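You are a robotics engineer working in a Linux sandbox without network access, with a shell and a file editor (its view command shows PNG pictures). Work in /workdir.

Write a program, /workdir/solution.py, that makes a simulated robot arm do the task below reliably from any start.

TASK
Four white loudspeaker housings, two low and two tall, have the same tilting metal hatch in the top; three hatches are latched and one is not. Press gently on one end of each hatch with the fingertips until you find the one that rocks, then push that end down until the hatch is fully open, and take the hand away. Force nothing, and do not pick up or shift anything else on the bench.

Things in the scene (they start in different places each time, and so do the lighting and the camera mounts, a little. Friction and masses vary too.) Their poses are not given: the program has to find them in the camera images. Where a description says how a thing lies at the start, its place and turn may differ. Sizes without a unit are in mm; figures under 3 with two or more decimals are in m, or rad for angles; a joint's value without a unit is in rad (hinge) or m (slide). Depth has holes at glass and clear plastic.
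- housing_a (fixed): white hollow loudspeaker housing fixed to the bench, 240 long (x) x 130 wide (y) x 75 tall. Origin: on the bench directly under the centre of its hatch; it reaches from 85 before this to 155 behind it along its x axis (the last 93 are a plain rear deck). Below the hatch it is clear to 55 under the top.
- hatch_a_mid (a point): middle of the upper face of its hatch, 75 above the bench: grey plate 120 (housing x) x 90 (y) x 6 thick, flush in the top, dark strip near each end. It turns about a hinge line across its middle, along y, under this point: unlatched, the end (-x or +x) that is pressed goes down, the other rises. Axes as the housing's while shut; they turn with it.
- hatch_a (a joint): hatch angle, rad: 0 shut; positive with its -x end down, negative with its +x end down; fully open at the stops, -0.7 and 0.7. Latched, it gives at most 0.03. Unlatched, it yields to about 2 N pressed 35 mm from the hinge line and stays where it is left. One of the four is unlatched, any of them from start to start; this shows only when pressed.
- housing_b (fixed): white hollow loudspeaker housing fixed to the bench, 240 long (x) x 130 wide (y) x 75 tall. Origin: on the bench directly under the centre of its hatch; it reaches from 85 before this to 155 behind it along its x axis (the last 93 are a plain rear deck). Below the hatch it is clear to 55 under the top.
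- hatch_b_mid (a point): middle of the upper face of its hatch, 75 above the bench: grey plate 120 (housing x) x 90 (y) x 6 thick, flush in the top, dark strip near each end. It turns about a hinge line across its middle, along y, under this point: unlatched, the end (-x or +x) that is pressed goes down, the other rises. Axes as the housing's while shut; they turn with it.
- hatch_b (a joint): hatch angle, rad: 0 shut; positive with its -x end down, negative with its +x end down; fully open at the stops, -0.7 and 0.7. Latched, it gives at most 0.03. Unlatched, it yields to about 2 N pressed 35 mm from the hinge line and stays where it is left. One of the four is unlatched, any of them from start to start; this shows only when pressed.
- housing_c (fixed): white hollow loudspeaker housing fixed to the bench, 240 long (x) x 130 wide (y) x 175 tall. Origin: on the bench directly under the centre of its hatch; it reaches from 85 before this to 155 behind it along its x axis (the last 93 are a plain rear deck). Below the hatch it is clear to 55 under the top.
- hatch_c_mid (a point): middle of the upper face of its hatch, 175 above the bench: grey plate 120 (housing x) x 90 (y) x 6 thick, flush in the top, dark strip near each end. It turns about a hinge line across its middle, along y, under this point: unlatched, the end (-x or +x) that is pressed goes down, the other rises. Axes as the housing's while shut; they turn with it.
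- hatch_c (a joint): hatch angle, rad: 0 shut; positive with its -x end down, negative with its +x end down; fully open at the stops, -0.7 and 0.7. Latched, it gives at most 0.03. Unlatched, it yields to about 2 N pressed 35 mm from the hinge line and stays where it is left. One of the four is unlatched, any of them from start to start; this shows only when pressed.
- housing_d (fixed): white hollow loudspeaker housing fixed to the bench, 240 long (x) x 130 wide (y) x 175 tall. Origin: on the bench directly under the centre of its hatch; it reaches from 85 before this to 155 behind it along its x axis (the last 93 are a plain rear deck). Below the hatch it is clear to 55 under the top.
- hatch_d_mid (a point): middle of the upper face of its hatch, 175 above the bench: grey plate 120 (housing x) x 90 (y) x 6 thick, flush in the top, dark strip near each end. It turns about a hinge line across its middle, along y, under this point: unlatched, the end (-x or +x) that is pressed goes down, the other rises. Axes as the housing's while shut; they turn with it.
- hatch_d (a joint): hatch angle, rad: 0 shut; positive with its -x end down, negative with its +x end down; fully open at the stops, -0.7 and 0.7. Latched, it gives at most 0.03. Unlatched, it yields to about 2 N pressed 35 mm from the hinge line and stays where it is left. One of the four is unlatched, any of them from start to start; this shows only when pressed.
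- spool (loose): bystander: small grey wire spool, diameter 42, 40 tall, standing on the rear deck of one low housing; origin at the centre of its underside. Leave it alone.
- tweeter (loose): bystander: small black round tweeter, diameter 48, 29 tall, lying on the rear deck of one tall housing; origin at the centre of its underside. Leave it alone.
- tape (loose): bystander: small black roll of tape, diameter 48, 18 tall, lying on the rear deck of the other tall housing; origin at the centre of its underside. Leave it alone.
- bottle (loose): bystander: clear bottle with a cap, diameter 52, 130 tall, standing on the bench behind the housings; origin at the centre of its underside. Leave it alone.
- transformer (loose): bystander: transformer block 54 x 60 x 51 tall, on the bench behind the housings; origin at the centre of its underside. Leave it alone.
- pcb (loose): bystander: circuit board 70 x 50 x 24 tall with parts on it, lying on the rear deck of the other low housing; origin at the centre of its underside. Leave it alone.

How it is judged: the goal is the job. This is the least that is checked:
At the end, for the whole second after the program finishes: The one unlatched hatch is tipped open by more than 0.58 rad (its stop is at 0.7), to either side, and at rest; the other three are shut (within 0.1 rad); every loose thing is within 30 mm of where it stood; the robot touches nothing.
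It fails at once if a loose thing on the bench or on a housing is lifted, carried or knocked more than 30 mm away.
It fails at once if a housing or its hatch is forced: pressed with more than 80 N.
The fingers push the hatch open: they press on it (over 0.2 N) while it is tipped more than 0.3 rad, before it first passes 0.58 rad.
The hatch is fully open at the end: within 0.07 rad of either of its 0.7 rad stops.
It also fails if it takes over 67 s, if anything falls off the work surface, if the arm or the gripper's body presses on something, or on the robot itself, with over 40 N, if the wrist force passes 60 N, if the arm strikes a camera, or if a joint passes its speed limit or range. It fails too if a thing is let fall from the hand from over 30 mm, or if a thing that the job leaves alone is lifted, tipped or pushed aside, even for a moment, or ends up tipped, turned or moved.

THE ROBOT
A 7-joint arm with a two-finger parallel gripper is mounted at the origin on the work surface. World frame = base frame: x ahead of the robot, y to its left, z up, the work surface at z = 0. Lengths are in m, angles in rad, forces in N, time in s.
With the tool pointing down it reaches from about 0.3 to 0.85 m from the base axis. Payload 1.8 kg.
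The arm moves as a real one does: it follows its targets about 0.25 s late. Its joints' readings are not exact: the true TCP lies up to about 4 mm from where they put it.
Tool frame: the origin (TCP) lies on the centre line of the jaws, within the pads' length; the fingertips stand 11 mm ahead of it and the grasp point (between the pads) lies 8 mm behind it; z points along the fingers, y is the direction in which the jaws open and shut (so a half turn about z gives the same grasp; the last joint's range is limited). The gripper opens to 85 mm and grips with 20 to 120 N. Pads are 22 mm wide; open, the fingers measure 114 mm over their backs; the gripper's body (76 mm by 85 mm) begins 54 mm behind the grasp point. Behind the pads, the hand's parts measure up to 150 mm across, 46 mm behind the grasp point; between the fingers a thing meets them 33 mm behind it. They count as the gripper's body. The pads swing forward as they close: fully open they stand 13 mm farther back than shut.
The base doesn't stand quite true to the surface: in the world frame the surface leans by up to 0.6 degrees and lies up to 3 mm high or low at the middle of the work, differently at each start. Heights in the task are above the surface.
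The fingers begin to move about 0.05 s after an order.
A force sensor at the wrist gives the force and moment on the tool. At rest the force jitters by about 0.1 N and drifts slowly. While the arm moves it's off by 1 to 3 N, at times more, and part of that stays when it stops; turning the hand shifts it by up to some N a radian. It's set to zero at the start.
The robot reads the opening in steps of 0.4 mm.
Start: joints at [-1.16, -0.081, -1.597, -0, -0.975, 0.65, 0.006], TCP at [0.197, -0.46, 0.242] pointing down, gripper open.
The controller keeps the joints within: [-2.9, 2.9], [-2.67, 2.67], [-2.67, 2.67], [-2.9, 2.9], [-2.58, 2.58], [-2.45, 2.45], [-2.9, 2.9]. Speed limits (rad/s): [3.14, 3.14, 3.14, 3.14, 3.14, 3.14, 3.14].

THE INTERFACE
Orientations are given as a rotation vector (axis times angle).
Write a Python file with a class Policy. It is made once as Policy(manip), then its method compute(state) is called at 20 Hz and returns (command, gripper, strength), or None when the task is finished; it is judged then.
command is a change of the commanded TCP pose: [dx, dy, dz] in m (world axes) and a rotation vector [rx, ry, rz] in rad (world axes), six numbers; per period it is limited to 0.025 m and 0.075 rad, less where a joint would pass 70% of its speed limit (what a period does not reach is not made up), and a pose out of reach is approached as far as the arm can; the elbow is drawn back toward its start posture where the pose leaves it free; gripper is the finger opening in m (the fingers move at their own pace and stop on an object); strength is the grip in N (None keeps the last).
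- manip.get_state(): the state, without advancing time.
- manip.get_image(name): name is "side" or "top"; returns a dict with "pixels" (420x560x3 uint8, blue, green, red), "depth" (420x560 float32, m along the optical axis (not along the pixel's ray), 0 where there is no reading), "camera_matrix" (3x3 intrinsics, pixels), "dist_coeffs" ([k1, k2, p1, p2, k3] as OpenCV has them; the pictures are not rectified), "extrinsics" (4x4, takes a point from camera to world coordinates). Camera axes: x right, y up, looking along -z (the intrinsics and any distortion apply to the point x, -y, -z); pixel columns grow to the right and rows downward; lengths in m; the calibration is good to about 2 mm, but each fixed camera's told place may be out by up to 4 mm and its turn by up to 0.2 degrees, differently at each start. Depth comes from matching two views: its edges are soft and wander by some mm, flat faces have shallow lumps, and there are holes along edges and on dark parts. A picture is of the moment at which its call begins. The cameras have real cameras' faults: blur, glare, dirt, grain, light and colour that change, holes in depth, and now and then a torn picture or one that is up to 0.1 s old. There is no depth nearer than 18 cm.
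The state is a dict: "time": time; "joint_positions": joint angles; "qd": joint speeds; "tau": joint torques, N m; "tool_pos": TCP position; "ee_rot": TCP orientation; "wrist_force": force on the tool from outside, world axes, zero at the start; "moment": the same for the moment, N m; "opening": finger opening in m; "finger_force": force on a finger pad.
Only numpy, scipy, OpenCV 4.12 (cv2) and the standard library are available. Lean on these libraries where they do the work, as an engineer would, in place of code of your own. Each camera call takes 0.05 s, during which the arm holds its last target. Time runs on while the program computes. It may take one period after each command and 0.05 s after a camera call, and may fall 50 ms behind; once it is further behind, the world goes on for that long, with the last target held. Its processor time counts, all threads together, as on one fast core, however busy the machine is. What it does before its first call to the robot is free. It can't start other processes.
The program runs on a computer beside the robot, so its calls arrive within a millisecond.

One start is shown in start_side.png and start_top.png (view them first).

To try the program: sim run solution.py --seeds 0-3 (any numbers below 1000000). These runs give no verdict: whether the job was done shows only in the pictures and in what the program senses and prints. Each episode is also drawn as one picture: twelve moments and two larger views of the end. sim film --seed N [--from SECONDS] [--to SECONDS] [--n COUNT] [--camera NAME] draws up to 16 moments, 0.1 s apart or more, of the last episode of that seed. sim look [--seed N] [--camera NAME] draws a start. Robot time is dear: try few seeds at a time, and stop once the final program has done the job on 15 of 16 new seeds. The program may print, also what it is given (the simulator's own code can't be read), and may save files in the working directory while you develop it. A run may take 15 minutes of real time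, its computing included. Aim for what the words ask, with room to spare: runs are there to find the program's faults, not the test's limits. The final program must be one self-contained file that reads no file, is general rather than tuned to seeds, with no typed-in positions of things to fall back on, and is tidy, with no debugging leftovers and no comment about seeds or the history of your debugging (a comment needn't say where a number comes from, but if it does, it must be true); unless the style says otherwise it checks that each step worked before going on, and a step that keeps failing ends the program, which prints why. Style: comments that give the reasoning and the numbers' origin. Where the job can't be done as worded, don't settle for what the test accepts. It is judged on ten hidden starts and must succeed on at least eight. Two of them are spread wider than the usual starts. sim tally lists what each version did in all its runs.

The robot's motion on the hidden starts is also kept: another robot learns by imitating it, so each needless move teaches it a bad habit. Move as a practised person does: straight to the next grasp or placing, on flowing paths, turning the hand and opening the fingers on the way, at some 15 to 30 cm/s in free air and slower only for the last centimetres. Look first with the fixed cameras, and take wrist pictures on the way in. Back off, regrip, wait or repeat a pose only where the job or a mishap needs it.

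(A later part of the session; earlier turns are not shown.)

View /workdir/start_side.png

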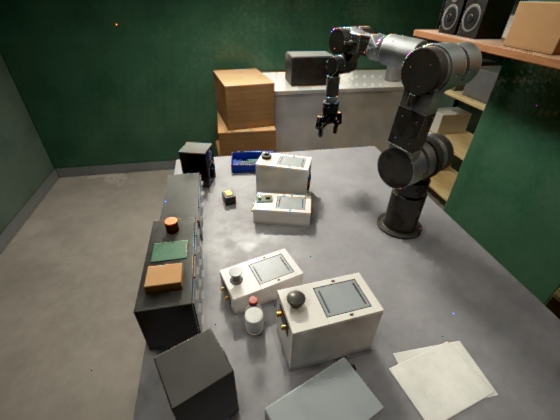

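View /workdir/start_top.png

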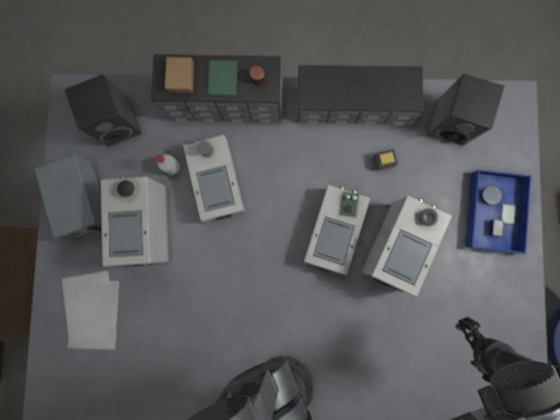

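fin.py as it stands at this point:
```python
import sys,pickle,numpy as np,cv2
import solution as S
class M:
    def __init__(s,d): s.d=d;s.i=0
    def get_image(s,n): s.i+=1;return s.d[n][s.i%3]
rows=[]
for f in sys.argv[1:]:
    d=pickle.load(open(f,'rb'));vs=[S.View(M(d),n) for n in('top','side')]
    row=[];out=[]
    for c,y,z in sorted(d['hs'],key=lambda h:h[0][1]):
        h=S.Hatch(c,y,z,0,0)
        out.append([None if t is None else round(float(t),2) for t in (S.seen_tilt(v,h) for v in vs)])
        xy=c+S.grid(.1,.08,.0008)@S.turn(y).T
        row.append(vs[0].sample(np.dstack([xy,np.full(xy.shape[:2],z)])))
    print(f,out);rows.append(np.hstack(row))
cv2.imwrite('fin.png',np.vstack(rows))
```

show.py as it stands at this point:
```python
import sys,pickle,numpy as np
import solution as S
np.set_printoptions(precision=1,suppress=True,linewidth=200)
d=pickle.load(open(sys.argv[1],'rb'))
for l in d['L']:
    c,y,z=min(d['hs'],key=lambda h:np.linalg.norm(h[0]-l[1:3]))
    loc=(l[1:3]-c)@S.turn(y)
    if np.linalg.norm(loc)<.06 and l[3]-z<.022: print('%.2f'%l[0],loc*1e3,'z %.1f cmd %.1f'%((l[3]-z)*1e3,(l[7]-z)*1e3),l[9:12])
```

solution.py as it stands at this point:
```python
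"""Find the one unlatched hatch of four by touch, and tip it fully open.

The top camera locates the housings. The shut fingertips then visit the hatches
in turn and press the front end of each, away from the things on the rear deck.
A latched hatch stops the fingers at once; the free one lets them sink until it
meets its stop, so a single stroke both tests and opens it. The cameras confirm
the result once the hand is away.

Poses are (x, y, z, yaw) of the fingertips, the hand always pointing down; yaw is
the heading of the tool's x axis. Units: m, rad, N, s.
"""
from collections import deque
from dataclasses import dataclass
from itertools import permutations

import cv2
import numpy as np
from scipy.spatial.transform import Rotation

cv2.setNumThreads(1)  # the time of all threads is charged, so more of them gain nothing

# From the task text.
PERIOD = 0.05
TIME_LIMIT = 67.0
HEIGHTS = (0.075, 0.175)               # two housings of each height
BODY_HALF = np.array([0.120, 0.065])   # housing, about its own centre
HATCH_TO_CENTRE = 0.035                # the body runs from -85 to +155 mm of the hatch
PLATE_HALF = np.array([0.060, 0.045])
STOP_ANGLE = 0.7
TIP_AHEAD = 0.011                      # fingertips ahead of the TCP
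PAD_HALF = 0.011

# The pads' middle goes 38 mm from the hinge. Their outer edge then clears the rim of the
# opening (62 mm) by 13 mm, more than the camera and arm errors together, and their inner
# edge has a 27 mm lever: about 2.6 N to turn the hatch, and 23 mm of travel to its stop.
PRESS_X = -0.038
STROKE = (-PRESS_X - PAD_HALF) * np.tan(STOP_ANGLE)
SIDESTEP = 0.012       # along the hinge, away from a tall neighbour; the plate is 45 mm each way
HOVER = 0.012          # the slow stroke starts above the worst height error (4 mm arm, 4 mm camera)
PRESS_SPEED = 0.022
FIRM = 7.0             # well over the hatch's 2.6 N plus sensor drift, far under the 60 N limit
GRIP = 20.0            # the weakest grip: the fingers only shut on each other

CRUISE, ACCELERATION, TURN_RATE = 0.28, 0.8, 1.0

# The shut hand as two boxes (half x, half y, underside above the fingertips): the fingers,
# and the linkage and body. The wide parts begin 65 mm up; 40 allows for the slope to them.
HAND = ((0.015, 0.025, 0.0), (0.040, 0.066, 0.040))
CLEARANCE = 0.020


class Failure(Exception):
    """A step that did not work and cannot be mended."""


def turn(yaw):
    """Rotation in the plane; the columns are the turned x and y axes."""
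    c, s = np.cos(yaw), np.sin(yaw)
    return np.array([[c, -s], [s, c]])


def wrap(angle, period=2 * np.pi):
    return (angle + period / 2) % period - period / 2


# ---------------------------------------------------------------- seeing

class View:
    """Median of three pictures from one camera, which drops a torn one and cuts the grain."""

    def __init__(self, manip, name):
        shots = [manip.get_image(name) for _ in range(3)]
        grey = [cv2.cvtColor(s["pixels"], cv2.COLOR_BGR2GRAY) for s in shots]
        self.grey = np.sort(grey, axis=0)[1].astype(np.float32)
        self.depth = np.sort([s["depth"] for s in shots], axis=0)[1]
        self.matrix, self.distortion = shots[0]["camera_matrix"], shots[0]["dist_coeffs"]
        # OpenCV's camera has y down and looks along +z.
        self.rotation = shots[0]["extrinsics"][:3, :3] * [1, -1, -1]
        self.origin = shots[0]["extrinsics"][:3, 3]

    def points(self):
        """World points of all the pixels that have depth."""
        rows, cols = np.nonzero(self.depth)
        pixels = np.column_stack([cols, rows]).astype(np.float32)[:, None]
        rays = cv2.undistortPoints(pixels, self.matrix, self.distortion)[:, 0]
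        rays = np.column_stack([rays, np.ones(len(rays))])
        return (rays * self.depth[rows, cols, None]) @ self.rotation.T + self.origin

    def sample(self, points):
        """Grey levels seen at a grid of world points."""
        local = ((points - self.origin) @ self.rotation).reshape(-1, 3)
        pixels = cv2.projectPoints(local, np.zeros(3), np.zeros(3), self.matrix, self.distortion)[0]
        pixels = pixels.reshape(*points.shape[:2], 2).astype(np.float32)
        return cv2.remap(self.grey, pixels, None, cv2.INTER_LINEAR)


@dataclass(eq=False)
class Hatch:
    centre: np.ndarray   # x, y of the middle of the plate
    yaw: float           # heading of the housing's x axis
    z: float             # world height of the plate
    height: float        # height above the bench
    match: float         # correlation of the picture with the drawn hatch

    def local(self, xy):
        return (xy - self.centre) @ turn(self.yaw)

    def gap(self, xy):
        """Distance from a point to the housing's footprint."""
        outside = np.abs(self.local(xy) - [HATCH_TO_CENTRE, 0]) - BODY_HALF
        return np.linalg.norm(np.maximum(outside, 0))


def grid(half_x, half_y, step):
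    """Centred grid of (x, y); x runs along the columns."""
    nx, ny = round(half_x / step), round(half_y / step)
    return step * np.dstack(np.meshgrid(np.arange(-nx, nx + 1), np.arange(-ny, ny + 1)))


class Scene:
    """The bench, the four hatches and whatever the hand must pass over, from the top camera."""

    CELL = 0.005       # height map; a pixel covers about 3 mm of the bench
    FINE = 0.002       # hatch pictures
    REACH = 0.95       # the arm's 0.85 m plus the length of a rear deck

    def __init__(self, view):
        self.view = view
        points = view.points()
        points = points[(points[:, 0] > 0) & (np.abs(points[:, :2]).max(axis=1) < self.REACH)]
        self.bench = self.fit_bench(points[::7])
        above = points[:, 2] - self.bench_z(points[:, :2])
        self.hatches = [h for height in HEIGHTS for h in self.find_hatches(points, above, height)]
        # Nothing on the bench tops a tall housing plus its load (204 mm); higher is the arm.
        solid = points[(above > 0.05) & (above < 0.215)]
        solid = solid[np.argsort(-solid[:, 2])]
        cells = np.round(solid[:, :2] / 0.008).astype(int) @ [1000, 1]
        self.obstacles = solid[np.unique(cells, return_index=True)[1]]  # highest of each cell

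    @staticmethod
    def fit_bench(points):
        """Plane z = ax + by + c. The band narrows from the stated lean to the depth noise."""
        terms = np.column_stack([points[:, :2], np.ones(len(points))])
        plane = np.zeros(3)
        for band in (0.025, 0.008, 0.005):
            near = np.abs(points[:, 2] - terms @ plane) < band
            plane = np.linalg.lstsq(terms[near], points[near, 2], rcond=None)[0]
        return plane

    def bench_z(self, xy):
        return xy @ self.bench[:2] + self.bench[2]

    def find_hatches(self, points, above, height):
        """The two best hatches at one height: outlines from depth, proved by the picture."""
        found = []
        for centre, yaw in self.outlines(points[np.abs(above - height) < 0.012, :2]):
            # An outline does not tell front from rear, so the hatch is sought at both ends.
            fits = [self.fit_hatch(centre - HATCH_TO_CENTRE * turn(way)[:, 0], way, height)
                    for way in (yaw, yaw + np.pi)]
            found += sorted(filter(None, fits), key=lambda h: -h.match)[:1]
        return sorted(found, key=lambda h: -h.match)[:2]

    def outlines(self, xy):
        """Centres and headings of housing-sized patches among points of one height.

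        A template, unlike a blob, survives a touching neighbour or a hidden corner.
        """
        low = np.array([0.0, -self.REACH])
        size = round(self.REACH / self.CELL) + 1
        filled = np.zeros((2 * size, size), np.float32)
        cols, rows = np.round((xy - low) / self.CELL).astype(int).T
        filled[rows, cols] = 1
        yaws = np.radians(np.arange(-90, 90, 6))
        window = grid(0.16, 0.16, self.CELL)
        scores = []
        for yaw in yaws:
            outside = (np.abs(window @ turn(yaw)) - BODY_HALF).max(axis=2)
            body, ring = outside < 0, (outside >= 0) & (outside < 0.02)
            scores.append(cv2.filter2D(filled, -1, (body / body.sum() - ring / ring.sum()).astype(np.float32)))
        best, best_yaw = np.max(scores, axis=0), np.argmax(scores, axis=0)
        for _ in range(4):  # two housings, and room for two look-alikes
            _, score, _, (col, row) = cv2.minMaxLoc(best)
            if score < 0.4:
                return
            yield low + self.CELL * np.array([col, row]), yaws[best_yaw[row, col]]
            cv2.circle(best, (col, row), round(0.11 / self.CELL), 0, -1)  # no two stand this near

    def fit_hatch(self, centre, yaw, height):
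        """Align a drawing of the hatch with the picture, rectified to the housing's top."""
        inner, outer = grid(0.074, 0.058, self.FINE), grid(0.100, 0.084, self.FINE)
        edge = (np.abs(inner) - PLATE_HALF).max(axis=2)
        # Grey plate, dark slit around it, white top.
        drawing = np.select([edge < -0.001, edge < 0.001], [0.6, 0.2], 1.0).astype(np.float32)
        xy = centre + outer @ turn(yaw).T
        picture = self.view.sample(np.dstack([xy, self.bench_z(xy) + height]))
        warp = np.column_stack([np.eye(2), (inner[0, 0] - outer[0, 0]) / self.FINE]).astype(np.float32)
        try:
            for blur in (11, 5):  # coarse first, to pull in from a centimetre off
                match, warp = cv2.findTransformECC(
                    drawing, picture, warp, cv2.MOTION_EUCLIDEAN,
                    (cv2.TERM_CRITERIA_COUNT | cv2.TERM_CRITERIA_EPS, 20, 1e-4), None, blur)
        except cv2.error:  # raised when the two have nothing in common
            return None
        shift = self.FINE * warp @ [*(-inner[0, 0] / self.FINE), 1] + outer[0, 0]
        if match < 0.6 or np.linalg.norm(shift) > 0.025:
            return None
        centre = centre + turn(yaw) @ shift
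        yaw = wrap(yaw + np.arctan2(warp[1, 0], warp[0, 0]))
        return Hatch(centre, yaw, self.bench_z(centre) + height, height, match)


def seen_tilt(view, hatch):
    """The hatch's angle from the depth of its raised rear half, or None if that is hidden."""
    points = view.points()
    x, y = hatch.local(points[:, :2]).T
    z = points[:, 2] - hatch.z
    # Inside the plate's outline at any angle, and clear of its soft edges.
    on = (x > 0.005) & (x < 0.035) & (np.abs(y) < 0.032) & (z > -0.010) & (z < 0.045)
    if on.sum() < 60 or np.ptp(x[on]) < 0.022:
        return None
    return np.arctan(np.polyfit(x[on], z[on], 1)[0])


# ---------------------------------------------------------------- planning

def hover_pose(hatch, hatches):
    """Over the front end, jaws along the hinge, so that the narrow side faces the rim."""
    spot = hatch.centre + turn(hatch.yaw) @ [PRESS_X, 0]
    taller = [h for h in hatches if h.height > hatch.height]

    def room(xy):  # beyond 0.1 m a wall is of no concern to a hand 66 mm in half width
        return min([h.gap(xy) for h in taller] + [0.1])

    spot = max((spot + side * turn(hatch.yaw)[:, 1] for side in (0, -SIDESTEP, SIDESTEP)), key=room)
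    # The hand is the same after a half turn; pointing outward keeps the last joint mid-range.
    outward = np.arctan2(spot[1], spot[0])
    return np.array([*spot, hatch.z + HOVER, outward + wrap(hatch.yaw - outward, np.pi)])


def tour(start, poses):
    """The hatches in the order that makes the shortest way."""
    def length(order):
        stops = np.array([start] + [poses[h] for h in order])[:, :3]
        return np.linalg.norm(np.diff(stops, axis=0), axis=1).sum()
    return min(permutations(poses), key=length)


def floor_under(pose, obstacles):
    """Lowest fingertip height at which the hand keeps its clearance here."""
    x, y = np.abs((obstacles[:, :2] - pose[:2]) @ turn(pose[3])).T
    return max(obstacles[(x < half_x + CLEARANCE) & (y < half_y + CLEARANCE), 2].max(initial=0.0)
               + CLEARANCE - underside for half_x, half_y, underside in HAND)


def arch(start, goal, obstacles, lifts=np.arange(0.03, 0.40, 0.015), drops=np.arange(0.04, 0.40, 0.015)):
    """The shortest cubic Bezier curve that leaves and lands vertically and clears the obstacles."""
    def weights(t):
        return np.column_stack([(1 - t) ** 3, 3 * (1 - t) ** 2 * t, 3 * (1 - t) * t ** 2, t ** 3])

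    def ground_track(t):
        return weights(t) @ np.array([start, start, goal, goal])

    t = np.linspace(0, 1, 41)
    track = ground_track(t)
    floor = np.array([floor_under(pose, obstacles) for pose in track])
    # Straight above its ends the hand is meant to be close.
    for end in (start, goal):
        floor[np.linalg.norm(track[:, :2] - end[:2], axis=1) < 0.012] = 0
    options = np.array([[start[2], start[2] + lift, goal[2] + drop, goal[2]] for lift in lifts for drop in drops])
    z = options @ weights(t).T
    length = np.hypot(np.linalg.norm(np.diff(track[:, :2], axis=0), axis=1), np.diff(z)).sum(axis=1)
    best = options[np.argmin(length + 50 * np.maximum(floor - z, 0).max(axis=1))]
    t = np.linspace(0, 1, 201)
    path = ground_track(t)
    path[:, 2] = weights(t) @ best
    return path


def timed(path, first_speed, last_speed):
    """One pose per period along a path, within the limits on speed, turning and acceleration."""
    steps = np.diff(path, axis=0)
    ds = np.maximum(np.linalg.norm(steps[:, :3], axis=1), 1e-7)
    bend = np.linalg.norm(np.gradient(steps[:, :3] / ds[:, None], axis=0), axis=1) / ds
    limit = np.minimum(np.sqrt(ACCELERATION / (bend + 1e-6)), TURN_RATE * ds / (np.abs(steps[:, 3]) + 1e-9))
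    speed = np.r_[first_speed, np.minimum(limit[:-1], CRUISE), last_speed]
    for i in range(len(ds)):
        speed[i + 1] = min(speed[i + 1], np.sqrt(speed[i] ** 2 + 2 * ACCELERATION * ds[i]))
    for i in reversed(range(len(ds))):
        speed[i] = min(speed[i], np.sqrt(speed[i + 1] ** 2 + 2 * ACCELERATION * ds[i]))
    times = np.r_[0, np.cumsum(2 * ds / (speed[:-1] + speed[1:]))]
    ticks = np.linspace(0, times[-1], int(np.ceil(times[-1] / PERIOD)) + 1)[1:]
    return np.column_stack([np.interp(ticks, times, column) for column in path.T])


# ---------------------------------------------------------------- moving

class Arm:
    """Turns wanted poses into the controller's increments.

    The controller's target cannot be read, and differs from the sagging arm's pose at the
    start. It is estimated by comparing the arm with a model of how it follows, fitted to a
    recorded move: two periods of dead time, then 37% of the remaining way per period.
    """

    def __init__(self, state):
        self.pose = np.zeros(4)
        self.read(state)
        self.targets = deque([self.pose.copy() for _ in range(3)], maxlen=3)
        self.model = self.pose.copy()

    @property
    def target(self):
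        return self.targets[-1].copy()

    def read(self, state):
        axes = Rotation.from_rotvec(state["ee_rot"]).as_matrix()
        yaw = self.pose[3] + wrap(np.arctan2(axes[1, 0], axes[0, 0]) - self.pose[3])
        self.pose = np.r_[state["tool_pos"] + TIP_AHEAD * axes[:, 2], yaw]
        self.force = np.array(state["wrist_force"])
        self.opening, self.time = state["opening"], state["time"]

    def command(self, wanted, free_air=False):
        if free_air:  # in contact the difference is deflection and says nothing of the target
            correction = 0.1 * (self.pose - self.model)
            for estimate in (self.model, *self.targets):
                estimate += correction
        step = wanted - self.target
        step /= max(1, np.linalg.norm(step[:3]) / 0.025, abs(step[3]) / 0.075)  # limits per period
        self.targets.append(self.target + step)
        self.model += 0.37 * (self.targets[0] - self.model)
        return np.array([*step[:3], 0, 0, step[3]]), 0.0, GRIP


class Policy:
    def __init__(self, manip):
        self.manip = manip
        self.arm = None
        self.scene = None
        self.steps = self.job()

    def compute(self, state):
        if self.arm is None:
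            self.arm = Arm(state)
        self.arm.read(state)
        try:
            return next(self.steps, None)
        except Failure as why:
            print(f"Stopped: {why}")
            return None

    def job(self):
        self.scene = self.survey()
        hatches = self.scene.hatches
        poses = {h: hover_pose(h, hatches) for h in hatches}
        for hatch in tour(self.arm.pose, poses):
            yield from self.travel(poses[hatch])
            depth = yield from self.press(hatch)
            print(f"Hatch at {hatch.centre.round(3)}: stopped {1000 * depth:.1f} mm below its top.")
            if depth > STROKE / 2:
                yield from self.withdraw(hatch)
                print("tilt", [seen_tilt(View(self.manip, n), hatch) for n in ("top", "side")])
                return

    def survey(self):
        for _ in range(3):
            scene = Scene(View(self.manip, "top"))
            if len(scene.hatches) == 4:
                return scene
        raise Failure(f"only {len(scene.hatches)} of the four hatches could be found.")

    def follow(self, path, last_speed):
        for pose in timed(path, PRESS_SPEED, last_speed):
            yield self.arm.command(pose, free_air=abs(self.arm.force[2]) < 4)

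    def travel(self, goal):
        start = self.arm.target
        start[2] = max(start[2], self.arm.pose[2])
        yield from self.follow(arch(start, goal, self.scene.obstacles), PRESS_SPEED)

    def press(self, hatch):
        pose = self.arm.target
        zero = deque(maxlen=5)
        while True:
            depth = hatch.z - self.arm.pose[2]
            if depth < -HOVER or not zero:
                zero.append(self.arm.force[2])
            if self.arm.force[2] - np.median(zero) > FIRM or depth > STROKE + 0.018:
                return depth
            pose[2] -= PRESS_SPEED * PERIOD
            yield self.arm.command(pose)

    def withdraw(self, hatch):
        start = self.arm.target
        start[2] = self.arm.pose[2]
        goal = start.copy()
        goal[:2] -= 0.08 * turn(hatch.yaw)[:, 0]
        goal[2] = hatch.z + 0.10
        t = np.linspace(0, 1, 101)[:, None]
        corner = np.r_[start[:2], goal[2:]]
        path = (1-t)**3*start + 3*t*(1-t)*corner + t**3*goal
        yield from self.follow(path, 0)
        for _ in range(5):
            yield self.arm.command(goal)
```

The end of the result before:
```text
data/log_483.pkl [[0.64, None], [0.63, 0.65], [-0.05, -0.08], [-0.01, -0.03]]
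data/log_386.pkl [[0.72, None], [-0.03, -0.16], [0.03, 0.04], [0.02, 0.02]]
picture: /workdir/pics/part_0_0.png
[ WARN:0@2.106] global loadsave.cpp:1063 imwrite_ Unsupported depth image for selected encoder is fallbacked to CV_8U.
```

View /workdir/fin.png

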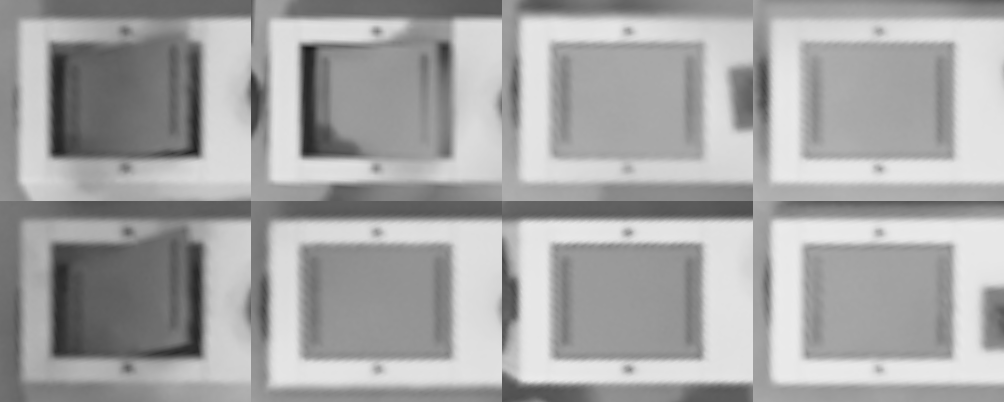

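```bash
cd /workdir; python3 - <<'E'
s=open('solution.py').read()
a=s.index('class Arm:');b=s.index('class Policy:')
s=s[:a]+'''class Arm:
    """Turns wanted poses into the controller's increments, keeping count of its target."""

    def __init__(self, state):
        self.pose = np.zeros(4)
        self.read(state)
        # At the start the arm hangs up to a centimetre below its target, the stated start pose.
        self.target = np.r_[START_TCP - [0, 0, TIP_AHEAD], self.pose[3]]

    def read(self, state):
        axes = Rotation.from_rotvec(state["ee_rot"]).as_matrix()
        yaw = self.pose[3] + wrap(np.arctan2(axes[1, 0], axes[0, 0]) - self.pose[3])
        self.pose = np.r_[state["tool_pos"] + TIP_AHEAD * axes[:, 2], yaw]
        self.force = np.array(state["wrist_force"])
        self.opening, self.time = state["opening"], state["time"]

    def command(self, wanted):
        step = wanted - self.target
        step /= max(1, np.linalg.norm(step[:3]) / 0.025, abs(step[3]) / 0.075)  # limits per period
        self.target = self.target + step
        return np.array([*step[:3], 0, 0, step[3]]), 0.0, GRIP


'''+s[b:]
s=s.replace("PAD_HALF = 0.011\n","PAD_HALF = 0.011\nSTART_TCP = np.array([0.197, -0.46, 0.242])\n")
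s=s.replace(", free_air=abs(self.arm.force[2]) < 4","").replace("= self.arm.target\n","= self.arm.target.copy()\n")
open('solution.py','w').write(s)
s=s.replace("if depth > STROKE / 2:","self.n=getattr(self,'n',0)+1\n            if self.n==4:")
open('dbg.py','w').write(s+open('tail.txt').read())
E
sim run dbg.py --seeds 0-1
```

```text
seed 0: ran (16.77 s, 0.38 s of it while the program computed)
  peaks (forces smoothed over 0.04 s; joint_speed as a share of its limit): {'wrist_N': 19.94, 'joint_speed': 0.29}
  printed:
    Hatch at [ 0.43  -0.251]: stopped 21.7 mm below its top.
    Hatch at [ 0.443 -0.017]: stopped 22.2 mm below its top.
    Hatch at [0.47 0.17]: stopped 21.9 mm below its top.
    Hatch at [0.483 0.357]: stopped 22.3 mm below its top.
    tilt [np.float64(0.7159237025171903), np.float64(0.5968788410452724)]
    data/log_483.pkl
seed 1: ran (17.62 s, 0.23 s of it while the program computed)
  peaks (forces smoothed over 0.04 s; joint_speed as a share of its limit): {'wrist_N': 19.06, 'joint_speed': 0.22}
  printed:
    Hatch at [ 0.462 -0.386]: stopped 27.7 mm below its top.
    Hatch at [ 0.578 -0.086]: stopped 26.7 mm below its top.
    Hatch at [0.626 0.183]: stopped 5.1 mm below its top.
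    Hatch at [0.386 0.293]: stopped 29.8 mm below its top.
    tilt [np.float64(0.6668000462204765), np.float64(0.6487551077456408)]
    data/log_386.pkl
seed 0 drawn, picture: /workdir/pics/film_17_0.png
seed 1 drawn, picture: /workdir/pics/film_17_1.png
2 run
```

```bash
cd /workdir; python3 fin.py data/log_483.pkl data/log_386.pkl 2>/dev/null; python3 show.py data/log_386.pkl; echo;  python3 show.py data/log_483.pkl | awk 'NR%2'
```

View /workdir/pics/film_17_1.png

```text
data/log_483.pkl [[0.69, None], [0.62, None], [0.71, 0.55], [0.71, 0.63]]
data/log_386.pkl [[0.73, None], [0.7, None], [0.02, 0.04], [0.71, 0.66]]
2.08 [-50.5   3.2] z 19.1 cmd 8.7 [ 1.9  3.1 -0.8]
2.12 [-47.5   3.8] z 15.8 cmd 7.6 [ 0.8  3.8 -0.6]
2.17 [-44.9   3.4] z 13.7 cmd 6.5 [ 1.5  4.  -0.8]
2.23 [-42.7   2.5] z 12.6 cmd 5.4 [ 2.   3.6 -0.2]
2.27 [-41.1   1.8] z 11.7 cmd 4.3 [1.5 3.4 0.1]
2.33 [-39.9   1.3] z 10.9 cmd 3.2 [ 0.9  3.3 -0.1]
2.38 [-39.    0.7] z 10.2 cmd 2.1 [ 0.9  3.5 -0.2]
2.42 [-38.1   0.1] z 9.7 cmd 1.0 [ 1.   3.2 -0.3]
2.48 [-37.5  -0.6] z 9.3 cmd -0.1 [ 0.9  3.1 -0.3]
2.52 [-37.1  -1.3] z 8.7 cmd -1.2 [0.9 3.3 0.2]
2.58 [-37.   -1.4] z 7.5 cmd -2.3 [0.9 3.5 0.1]
2.62 [-37.2  -0.9] z 5.7 cmd -3.4 [0.8 3.6 0. ]
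2.67 [-37.5  -0.3] z 3.7 cmd -4.5 [ 1.   3.2 -0.1]
2.73 [-37.8  -0. ] z 2.0 cmd -5.6 [ 0.8  2.9 -0.4]
2.77 [-37.8   0.1] z 0.6 cmd -6.7 [ 0.6  3.3 -0. ]
2.83 [-37.8   0.2] z -0.7 cmd -7.8 [ 0.9  3.3 -0.2]
2.88 [-37.9   0.2] z -1.9 cmd -8.9 [ 0.8  3.5 -0.2]
2.92 [-37.9   0.2] z -2.9 cmd -10.0 [0.1 3.4 2.3]
2.98 [-38.    0.2] z -3.6 cmd -11.1 [-0.4  3.7  2.8]
3.02 [-38.    0.2] z -4.6 cmd -12.2 [0.1 3.3 3.4]
3.08 [-38.    0.2] z -5.9 cmd -13.3 [-0.2  3.5  3.2]
3.12 [-38.    0.2] z -7.2 cmd -14.4 [0.  3.5 3.2]
3.17 [-37.9   0.2] z -8.5 cmd -15.5 [0.5 3.6 2.9]
3.23 [-37.8   0.2] z -9.7 cmd -16.6 [1.2 3.8 2.9]
3.27 [-37.7   0.2] z -10.9 cmd -17.7 [1.4 4.1 2.9]
3.33 [-37.5   0.2] z -12.0 cmd -18.8 [1.4 4.4 3.3]
3.38 [-37.3   0.2] z -13.0 cmd -19.9 [1.8 4.8 3.3]
3.42 [-37.2   0.1] z -14.1 cmd -21.0 [2.4 4.9 3.6]
3.48 [-37.2   0. ] z -15.2 cmd -22.1 [2.5 4.2 3.6]
3.52 [-37.1  -0. ] z -16.3 cmd -23.2 [2.1 4.1 3.5]
3.58 [-37.2  -0.1] z -17.4 cmd -24.3 [2.5 3.7 3.3]
3.62 [-37.3  -0.1] z -18.6 cmd -25.4 [2.4 3.4 3. ]
3.67 [-37.4  -0. ] z -19.7 cmd -26.5 [1.9 3.1 3.2]
3.73 [-37.5   0.1] z -20.9 cmd -27.6 [2.2 3.3 2.9]
3.77 [-37.7   0.2] z -22.0 cmd -28.7 [1.8 3.3 3.1]
3.83 [-37.8   0.3] z -23.2 cmd -29.8 [1.7 3.1 2.6]
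3.88 [-37.9   0.4] z -24.4 cmd -30.9 [1.4 3.4 2.8]
3.92 [-38.    0.5] z -25.5 cmd -32.0 [1.3 2.9 3.1]
3.98 [-38.1   0.6] z -26.7 cmd -33.1 [1.  3.2 2.9]
4.03 [-38.    0.6] z -27.7 cmd -25.3 [ 0.4  3.4 12.2]
4.08 [-38.1   0.6] z -27.6 cmd -21.5 [0.2 4.5 8.5]
4.12 [-38.    0.6] z -27.6 cmd -15.5 [-0.7  4.9 12.3]
4.17 [-38.    0.6] z -27.6 cmd -7.5 [-0.4  5.  12.4]
4.22 [-38.    0.6] z -27.7 cmd 2.3 [-0.5  4.9 13. ]
4.28 [-38.1   0.6] z -27.6 cmd 13.7 [ 0.4  4.1 10.4]
4.33 [-38.4   1. ] z -27.2 cmd 24.2 [ 1.7  1.9 -0.8]
4.38 [-40.3   3.9] z -25.1 cmd 32.9 [ 0.6  3.  -1.7]
4.42 [-40.7   6.2] z -18.6 cmd 39.9 [-0.1  2.5 -1.5]
4.47 [-38.5   6.6] z -8.0 cmd 45.5 [ 0.5  2.9 -0.7]
4.53 [-35.1   7.1] z 4.2 cmd 49.5 [2.2 3.  0.3]
4.58 [-31.6   9.3] z 15.8 cmd 52.0 [1.9 2.3 1.5]
6.08 [-40.7  -2.6] z 19.4 cmd 6.5 [ 0.9  3.5 -0.1]
6.12 [-39.8  -1.9] z 16.6 cmd 5.4 [ 0.8  4.  -0.6]
6.17 [-39.   -1.5] z 14.4 cmd 4.3 [ 0.3  3.6 -0.2]
6.22 [-38.5  -1.3] z 12.6 cmd 3.2 [ 0.6  4.1 -0. ]
6.28 [-38.3  -1. ] z 10.9 cmd 2.1 [0.4 3.7 0.1]
6.33 [-38.2  -0.8] z 9.3 cmd 1.0 [ 0.4  3.7 -0.4]
6.38 [-38.2  -0.6] z 7.8 cmd -0.1 [ 0.1  3.8 -0.2]
6.42 [-38.2  -0.5] z 6.3 cmd -1.2 [0.9 4.  0.1]
6.47 [-38.1  -0.3] z 5.0 cmd -2.3 [ 1.1  3.6 -0.3]
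6.53 [-38.1  -0.2] z 3.7 cmd -3.4 [ 1.   3.2 -0.1]
6.58 [-38.1  -0.1] z 2.5 cmd -4.5 [0.5 3.9 0.1]
6.62 [-38.1  -0. ] z 1.3 cmd -5.6 [ 1.   3.9 -0. ]
6.67 [-38.1   0. ] z 0.1 cmd -6.7 [ 0.7  3.4 -0.1]
6.72 [-38.1   0.1] z -1.1 cmd -7.8 [0.7 3.2 0.3]
6.78 [-38.1   0.1] z -2.2 cmd -8.9 [0.6 3.6 0. ]
6.83 [-38.1   0.2] z -3.3 cmd -10.0 [0.5 3.8 1.7]
6.88 [-38.1   0.1] z -4.1 cmd -11.1 [0.1 3.9 2.9]
6.92 [-38.2   0.1] z -4.9 cmd -12.2 [-0.5  3.8  3.3]
6.97 [-38.2   0.2] z -6.1 cmd -13.3 [-0.7  3.6  3.6]
7.03 [-38.2   0.1] z -7.4 cmd -14.4 [-0.5  3.4  3.5]
7.08 [-38.2   0.2] z -8.6 cmd -15.5 [-0.4  3.4  3.5]
7.12 [-38.1   0.2] z -9.8 cmd -16.6 [-0.4  3.8  3.6]
7.17 [-37.9   0.1] z -11.0 cmd -17.7 [-0.4  4.   3.1]
7.22 [-37.8   0.1] z -12.1 cmd -18.8 [0.  3.8 3. ]
7.28 [-37.6   0.1] z -13.1 cmd -19.9 [0.3 4.  3.1]
7.33 [-37.4   0.1] z -14.2 cmd -21.0 [0.4 4.7 3.6]
7.38 [-37.1   0.1] z -15.2 cmd -22.1 [0.7 5.3 3.8]
7.42 [-36.8   0.1] z -16.2 cmd -23.2 [0.9 5.5 3.9]
7.47 [-36.6  -0. ] z -17.3 cmd -24.3 [1.3 5.2 4.3]
7.53 [-36.7  -0.1] z -18.3 cmd -25.4 [1.1 4.7 3.8]
7.58 [-36.8  -0.2] z -19.5 cmd -26.5 [1.4 4.  4. ]
7.62 [-37.   -0.2] z -20.7 cmd -27.6 [1.6 3.9 3.6]
7.67 [-37.2  -0.1] z -21.9 cmd -28.7 [1.7 3.2 3.7]
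7.72 [-37.5   0. ] z -23.1 cmd -29.8 [1.8 3.3 3.7]
7.78 [-37.8   0.2] z -24.3 cmd -30.9 [1.5 3.3 3.9]
7.83 [-38.    0.3] z -25.5 cmd -32.0 [1.2 3.8 4. ]
7.88 [-38.2   0.4] z -26.7 cmd -33.1 [1.  3.4 5.9]
7.92 [-38.1   0.3] z -26.7 cmd -24.6 [-0.9  3.9  7.4]
7.97 [-38.    0.3] z -26.9 cmd -20.7 [-1.7  3.8 17.2]
8.03 [-38.    0.3] z -27.0 cmd -15.0 [-2.6  4.5 21. ]
8.07 [-38.    0.3] z -27.0 cmd -7.4 [-2.4  4.1 19.1]
8.12 [-38.    0.3] z -26.9 cmd 1.9 [-2.1  4.4 18.4]
8.18 [-38.1   0.3] z -26.8 cmd 12.9 [-0.6  4.  11.3]
8.22 [-38.9   0.9] z -26.3 cmd 25.0 [ 2.3  2.9 -0.7]
8.28 [-42.5   3.5] z -24.2 cmd 36.9 [-0.7  3.2 -2. ]
8.32 [-43.7   5.6] z -18.0 cmd 48.1 [-1.   3.7 -2.1]
8.38 [-41.    6.5] z -7.8 cmd 58.4 [-0.   3.1 -0. ]
8.43 [-36.4   7.7] z 4.6 cmd 68.1 [ 0.9  2.7 -0.2]
8.47 [-32.   10.5] z 17.4 cmd 76.9 [ 1.4  3.1 -0.7]
9.68 [-44.8  -6.5] z 21.9 cmd 8.7 [ 1.2  4.4 -0.6]
9.72 [-44.2  -4. ] z 18.1 cmd 7.6 [ 0.5  3.6 -0.7]
9.78 [-42.8  -2.6] z 15.6 cmd 6.5 [-0.2  3.7 -0.2]
9.82 [-40.8  -1.8] z 14.4 cmd 5.4 [ 0.7  3.9 -0.1]
9.88 [-39.2  -1.4] z 13.6 cmd 4.3 [0.6 3.8 0.1]
9.93 [-38.2  -1. ] z 12.7 cmd 3.2 [ 0.2  3.8 -0.2]
9.97 [-37.3  -0.8] z 12.0 cmd 2.1 [ 0.3  3.7 -0.6]
10.03 [-36.4  -0.7] z 11.3 cmd 1.0 [ 0.7  3.6 -0.1]
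10.07 [-35.9  -0.6] z 10.3 cmd -0.1 [1.  3.5 0.4]
10.12 [-36.3  -0.3] z 8.5 cmd -1.2 [0.8 3.7 0.5]
10.18 [-36.9  -0.1] z 6.4 cmd -2.3 [0.8 3.9 0.2]
10.22 [-37.4   0.1] z 4.5 cmd -3.4 [ 0.8  3.5 -0.2]
10.28 [-37.6   0.2] z 2.9 cmd -4.5 [ 0.7  3.2 -0.3]
10.32 [-37.6   0.3] z 1.6 cmd -5.6 [0.8 3.4 0.1]
10.38 [-37.6   0.3] z 0.4 cmd -6.7 [ 0.8  3.7 -0. ]
10.43 [-37.7   0.4] z -0.8 cmd -7.8 [0.7 3.8 0.3]
10.47 [-37.7   0.5] z -2.0 cmd -8.9 [ 0.9  3.7 -0.1]
10.53 [-37.8   0.5] z -3.2 cmd -10.0 [0.4 3.7 0.1]
10.57 [-37.8   0.5] z -4.4 cmd -11.1 [ 0.5  3.8 -0.2]
10.62 [-37.9   0.5] z -5.1 cmd -2.9 [-0.4  3.4  7.7]
10.68 [-37.9   0.5] z -5.1 cmd 1.1 [-1.4  3.1  8.9]
10.72 [-37.9   0.5] z -5.1 cmd 7.1 [-1.9  2.9 10.9]
10.78 [-37.9   0.5] z -5.1 cmd 14.4 [-1.8  2.9 10.8]
10.82 [-37.8   0.5] z -5.1 cmd 20.9 [-2.   2.9 10.5]
10.88 [-37.9   0.6] z -5.1 cmd 26.2 [-0.2  2.6  7.6]
10.93 [-38.1   1. ] z -4.8 cmd 30.3 [ 2.5  3.7 -0.7]
10.97 [-41.2   2.5] z -2.9 cmd 33.2 [ 1.3  3.3 -1.1]
11.03 [-44.2   4.8] z 2.6 cmd 34.5 [-0.1  3.  -1.1]
11.07 [-45.3   7.6] z 10.3 cmd 34.3 [0.4 3.2 0.5]
11.12 [-46.7  11.7] z 18.8 cmd 32.6 [ 1.1  3.2 -0.6]
12.43 [-34.    0.4] z 19.7 cmd 5.4 [0.6 3.2 0.5]
12.47 [-34.6   0.7] z 17.0 cmd 4.3 [0.7 3.4 0.2]
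12.53 [-35.5   0.7] z 14.4 cmd 3.2 [0.6 3.3 0.4]
12.57 [-36.2   0.6] z 12.0 cmd 2.1 [0.8 3.5 0.3]
12.62 [-36.6   0.5] z 10.0 cmd 1.0 [0.8 3.5 0.1]
12.68 [-36.9   0.5] z 8.2 cmd -0.1 [0.9 3.7 0.6]
12.72 [-37.1   0.5] z 6.6 cmd -1.2 [0.5 3.1 0.2]
12.78 [-37.3   0.5] z 5.2 cmd -2.3 [0.6 3.3 0.2]
12.82 [-37.5   0.5] z 3.9 cmd -3.4 [0.7 3.5 0.1]
12.88 [-37.6   0.5] z 2.6 cmd -4.5 [ 1.   3.4 -0.2]
12.93 [-37.7   0.5] z 1.3 cmd -5.6 [1.2 3.2 0.2]
12.97 [-37.8   0.5] z 0.1 cmd -6.7 [1.2 3.1 0. ]
13.03 [-37.8   0.5] z -1.1 cmd -7.8 [0.6 3.2 0.2]
13.07 [-37.9   0.6] z -2.2 cmd -8.9 [0.8 3.6 0.2]
13.12 [-37.9   0.6] z -3.3 cmd -10.0 [1.1 3.5 0.3]
13.18 [-37.9   0.6] z -4.5 cmd -11.1 [0.7 3.4 0.1]
13.22 [-38.    0.6] z -5.4 cmd -12.2 [0.3 2.9 2.7]
13.28 [-38.    0.6] z -6.2 cmd -13.3 [-0.   3.   3.2]
13.32 [-38.1   0.6] z -7.3 cmd -14.4 [0.2 3.2 3. ]
13.38 [-38.1   0.6] z -8.6 cmd -15.5 [0.  3.2 3.3]
13.43 [-38.1   0.6] z -9.8 cmd -16.6 [0.2 2.7 2.9]
13.47 [-38.    0.6] z -10.9 cmd -17.7 [-0.   2.8  3.3]
13.53 [-37.9   0.6] z -12.1 cmd -18.8 [0.6 2.8 2.7]
13.57 [-37.7   0.6] z -13.2 cmd -19.9 [0.6 2.5 3.1]
13.62 [-37.6   0.6] z -14.3 cmd -21.0 [1.4 2.4 3.1]
13.68 [-37.3   0.6] z -15.3 cmd -22.1 [1.6 2.  3.2]
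13.72 [-37.1   0.6] z -16.4 cmd -23.2 [2.  2.1 3. ]
13.78 [-36.8   0.7] z -17.4 cmd -24.3 [2.9 1.9 3.2]
13.82 [-36.8   0.8] z -18.4 cmd -25.4 [2.8 2.4 2.9]
13.88 [-36.8   0.9] z -19.5 cmd -26.5 [2.5 2.8 3.6]
13.93 [-36.8   1. ] z -20.7 cmd -27.6 [2.  3.5 3.2]
13.97 [-37.   1.] z -21.8 cmd -28.7 [2.1 3.5 3.6]
14.03 [-37.2   0.9] z -23.0 cmd -29.8 [1.9 3.5 3.2]
14.07 [-37.5   0.8] z -24.2 cmd -30.9 [1.7 4.1 3.6]
14.12 [-37.8   0.7] z -25.4 cmd -32.0 [1.6 4.  3.4]
14.18 [-38.    0.6] z -26.6 cmd -33.1 [1.6 3.9 3.7]
14.22 [-38.1   0.5] z -27.7 cmd -34.2 [1.4 3.7 3.6]
14.28 [-38.3   0.4] z -28.9 cmd -35.3 [1.1 3.7 3.3]
14.32 [-38.2   0.4] z -29.8 cmd -27.3 [ 0.4  3.  13.6]
14.38 [-38.2   0.4] z -29.8 cmd -23.8 [-1.   1.9 15.6]
14.43 [-38.1   0.4] z -29.8 cmd -18.2 [-2.   1.7 16.3]
14.47 [-38.1   0.4] z -29.8 cmd -10.6 [-1.8  1.5 16.4]
14.53 [-38.1   0.4] z -29.8 cmd -1.2 [-2.2  1.8 18.8]
14.57 [-38.2   0.4] z -29.7 cmd 10.2 [ 0.1  2.9 10. ]
14.62 [-39.6  -0.2] z -29.0 cmd 23.2 [ 1.9  4.5 -0.9]
14.68 [-43.3  -2.2] z -26.2 cmd 36.7 [ 0.7  2.8 -2.3]
14.72 [-44.3  -2.7] z -19.3 cmd 50.2 [-0.2  2.5 -1.7]
14.78 [-42.4  -1.7] z -9.0 cmd 63.0 [ 1.5  3.2 -1.6]
14.82 [-40.   -0.4] z 3.4 cmd 73.7 [ 1.6  3.  -0.3]
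14.88 [-38.7   0.5] z 16.4 cmd 82.2 [1.5 3.1 0.5]

2.38 [-43.9  -2.6] z 21.7 cmd 7.6 [-4.3 -1.9 -0.7]
2.48 [-40.7  -0.6] z 15.8 cmd 5.4 [-4.2 -1.8 -0.8]
2.58 [-39.2   0.1] z 11.8 cmd 3.2 [-4.  -2.1 -0.3]
2.67 [-38.7   0.2] z 8.7 cmd 1.0 [-4.  -1.8 -0.6]
2.77 [-38.4   0.3] z 6.0 cmd -1.2 [-4. -2. -1.]
2.88 [-38.2   0.3] z 3.5 cmd -3.4 [-4.1 -2.3 -0.6]
2.98 [-38.1   0.4] z 1.1 cmd -5.6 [-4.  -2.1 -0.3]
3.08 [-38.1   0.4] z -1.2 cmd -7.8 [-3.7 -1.8 -0.4]
3.17 [-38.1   0.4] z -2.8 cmd -10.0 [-4.9 -1.7  3. ]
3.27 [-38.2   0.4] z -4.9 cmd -12.2 [-5.3 -1.5  3.9]
3.38 [-38.1   0.4] z -7.4 cmd -14.4 [-5.5 -1.8  3.5]
3.48 [-37.8   0.4] z -9.8 cmd -16.6 [-4.7 -0.8  3.8]
3.58 [-37.4   0.4] z -12.0 cmd -18.8 [-4.  -0.1  3.8]
3.67 [-37.2   0.2] z -14.1 cmd -21.0 [-3.8 -0.4  3.9]
3.77 [-37.1  -0. ] z -16.3 cmd -23.2 [-3.5 -1.4  4. ]
3.88 [-37.3  -0.1] z -18.6 cmd -25.4 [-3.5 -2.1  3.9]
3.98 [-37.7   0.1] z -21.0 cmd -27.6 [-4.  -2.5  3.7]
4.08 [-37.7   0.1] z -21.8 cmd -15.8 [-5.8 -1.2 16.5]
4.17 [-37.7   0.1] z -21.8 cmd -2.3 [-6.5 -0.5 14.9]
4.28 [-37.7   0.1] z -21.7 cmd 17.3 [-5.  -1.5 11.3]
4.38 [-40.2   3.9] z -18.8 cmd 35.2 [-5.1 -1.6 -2.4]
4.47 [-38.7   7.6] z -2.4 cmd 49.1 [-4.  -1.7 -1.5]
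4.58 [-33.4  14.3] z 18.9 cmd 57.7 [-4.  -2.5 -0.3]
5.72 [-37.1  -2.6] z 18.2 cmd 5.4 [-3.  -1.4 -0. ]
5.83 [-37.2  -1.1] z 14.1 cmd 3.2 [-3.5 -1.2 -0.3]
5.92 [-37.6  -0.5] z 10.0 cmd 1.0 [-3.2 -1.2  0. ]
6.03 [-37.9  -0.2] z 6.6 cmd -1.2 [-3.6 -0.8 -0.1]
6.12 [-38.   0.] z 3.8 cmd -3.4 [-3.7 -0.9 -0.5]
6.22 [-38.    0.2] z 1.3 cmd -5.6 [-3.7 -1.5 -0.5]
6.33 [-38.1   0.2] z -1.1 cmd -7.8 [-3.8 -1.3 -0. ]
6.42 [-38.1   0.3] z -2.9 cmd -10.0 [-4.7 -1.1  3.2]
6.53 [-38.2   0.3] z -4.9 cmd -12.2 [-5.2 -1.4  3.7]
6.62 [-38.2   0.3] z -7.5 cmd -14.4 [-5.2 -1.1  3.9]
6.72 [-37.9   0.3] z -9.8 cmd -16.6 [-4.1 -1.1  3.8]
6.83 [-37.4   0.3] z -12.0 cmd -18.8 [-3.8 -1.2  3.8]
6.92 [-36.8   0.4] z -14.0 cmd -21.0 [-3.5 -0.9  4.3]
7.03 [-36.4   0.4] z -16.0 cmd -23.2 [-2.5 -1.4  4. ]
7.12 [-37.8   0.4] z -18.7 cmd -25.4 [-3.5 -1.   4.3]
7.22 [-38.3   0.4] z -21.2 cmd -27.6 [-3.3 -0.8  3.7]
7.33 [-38.3   0.4] z -22.2 cmd -16.1 [-4.9 -0.7 11.4]
7.42 [-38.3   0.4] z -22.2 cmd -2.3 [-6.2 -0.8 14.5]
7.53 [-38.3   0.4] z -22.1 cmd 17.7 [-4.5 -1.6  8.9]
7.62 [-41.7   1.4] z -18.4 cmd 32.9 [-4.5 -1.  -3.1]
7.72 [-39.8   5.1] z -1.2 cmd 41.4 [-4.4 -1.1 -1.1]
7.83 [-35.7  13.1] z 18.0 cmd 43.1 [-3.4 -1.3  0. ]
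8.97 [-38.1  -0.8] z 17.1 cmd 5.4 [-4.1 -2.8 -0.2]
9.07 [-37.5  -0.2] z 12.8 cmd 3.2 [-4.3 -2.4 -0.1]
9.18 [-37.5   0. ] z 9.4 cmd 1.0 [-4.2 -2.1 -0.1]
9.28 [-37.6   0.2] z 6.4 cmd -1.2 [-4.1 -1.8  0.3]
9.38 [-37.7   0.2] z 3.8 cmd -3.4 [-3.8 -1.9 -0.2]
9.47 [-37.8   0.3] z 1.3 cmd -5.6 [-3.9 -2.2 -0.2]
9.57 [-37.9   0.3] z -1.1 cmd -7.8 [-4.  -2.1 -0.3]
9.68 [-37.9   0.4] z -3.1 cmd -10.0 [-5.1 -2.7  3.6]
9.78 [-38.    0.4] z -4.9 cmd -12.2 [-5.6 -2.7  4.2]
9.88 [-38.    0.4] z -7.4 cmd -14.4 [-5.4 -2.3  4.1]
9.97 [-37.7   0.4] z -9.8 cmd -16.6 [-5.5 -2.5  4. ]
10.07 [-37.3   0.4] z -12.0 cmd -18.8 [-4.7 -2.2  4.1]
10.18 [-36.7   0.4] z -14.0 cmd -21.0 [-3.4 -2.2  4.4]
10.28 [-36.    0.5] z -16.0 cmd -23.2 [-2.9 -2.7  4.7]
10.38 [-37.3   0.5] z -18.6 cmd -25.4 [-3.7 -1.8  4.2]
10.47 [-38.2   0.3] z -21.2 cmd -27.6 [-3.7 -1.8  3.9]
10.57 [-38.1   0.3] z -22.0 cmd -15.7 [-6.6 -2.9 19.3]
10.68 [-38.1   0.3] z -22.0 cmd -1.8 [-7.5 -2.8 17. ]
10.78 [-38.2   0.3] z -21.9 cmd 18.4 [-5.2 -2.7 12.2]
10.88 [-43.4   0.8] z -18.3 cmd 35.8 [-5.5 -2.9 -2.3]
10.97 [-40.3   5.2] z -1.1 cmd 48.2 [-4.2 -3.3 -0.6]
11.07 [-32.5  15.2] z 19.8 cmd 54.8 [-4.1 -2.5 -0.6]
11.93 [-42.8  -4.1] z 16.6 cmd 6.5 [-4.1 -2.9 -0.3]
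12.03 [-40.1  -1.8] z 12.9 cmd 4.3 [-4.4 -3.2 -0.7]
12.12 [-38.8  -0.8] z 10.2 cmd 2.1 [-4.  -3.  -0.3]
12.22 [-37.5  -0.2] z 8.2 cmd -0.1 [-4.5 -2.5 -0.2]
12.32 [-36.4   0.3] z 6.4 cmd -2.3 [-4.6 -2.3 -0.3]
12.43 [-35.3   0.7] z 4.9 cmd -4.5 [-4.5 -2.4 -0.6]
12.53 [-35.1   0.8] z 2.6 cmd -6.7 [-4.2 -2.2 -0.1]
12.62 [-36.7   0.6] z -1.0 cmd -8.9 [-4.4 -2.7 -0.4]
12.72 [-37.2   0.5] z -3.6 cmd -11.1 [-5.  -2.8  3.6]
12.82 [-37.3   0.5] z -5.4 cmd -13.3 [-5.2 -3.3  4.4]
12.93 [-37.3   0.5] z -8.1 cmd -15.5 [-5.  -3.5  4.1]
13.03 [-37.    0.5] z -10.6 cmd -17.7 [-4.3 -3.7  4.2]
13.12 [-36.5   0.5] z -12.8 cmd -19.9 [-3.7 -3.   4.8]
13.22 [-35.9   0.6] z -14.8 cmd -22.1 [-2.8 -3.1  5. ]
13.32 [-36.9   0.6] z -17.3 cmd -24.3 [-3.9 -2.8  4.4]
13.43 [-38.    0.3] z -20.1 cmd -26.5 [-4.3 -2.   4.2]
13.53 [-38.3   0.3] z -22.3 cmd -19.8 [-5.  -2.8 13.6]
13.62 [-38.2   0.3] z -22.3 cmd -10.2 [-7.2 -4.2 13.6]
13.72 [-38.2   0.3] z -22.4 cmd 7.5 [-7.1 -4.4 16.8]
13.82 [-39.2   0.1] z -21.8 cmd 32.9 [-3.5 -1.8 -0.9]
13.93 [-45.3  -1.3] z -13.2 cmd 60.1 [-5.7 -4.3 -2.1]
14.03 [-40.7  -0.1] z 11.0 cmd 80.8 [-4.9 -3.  -0.6]
```

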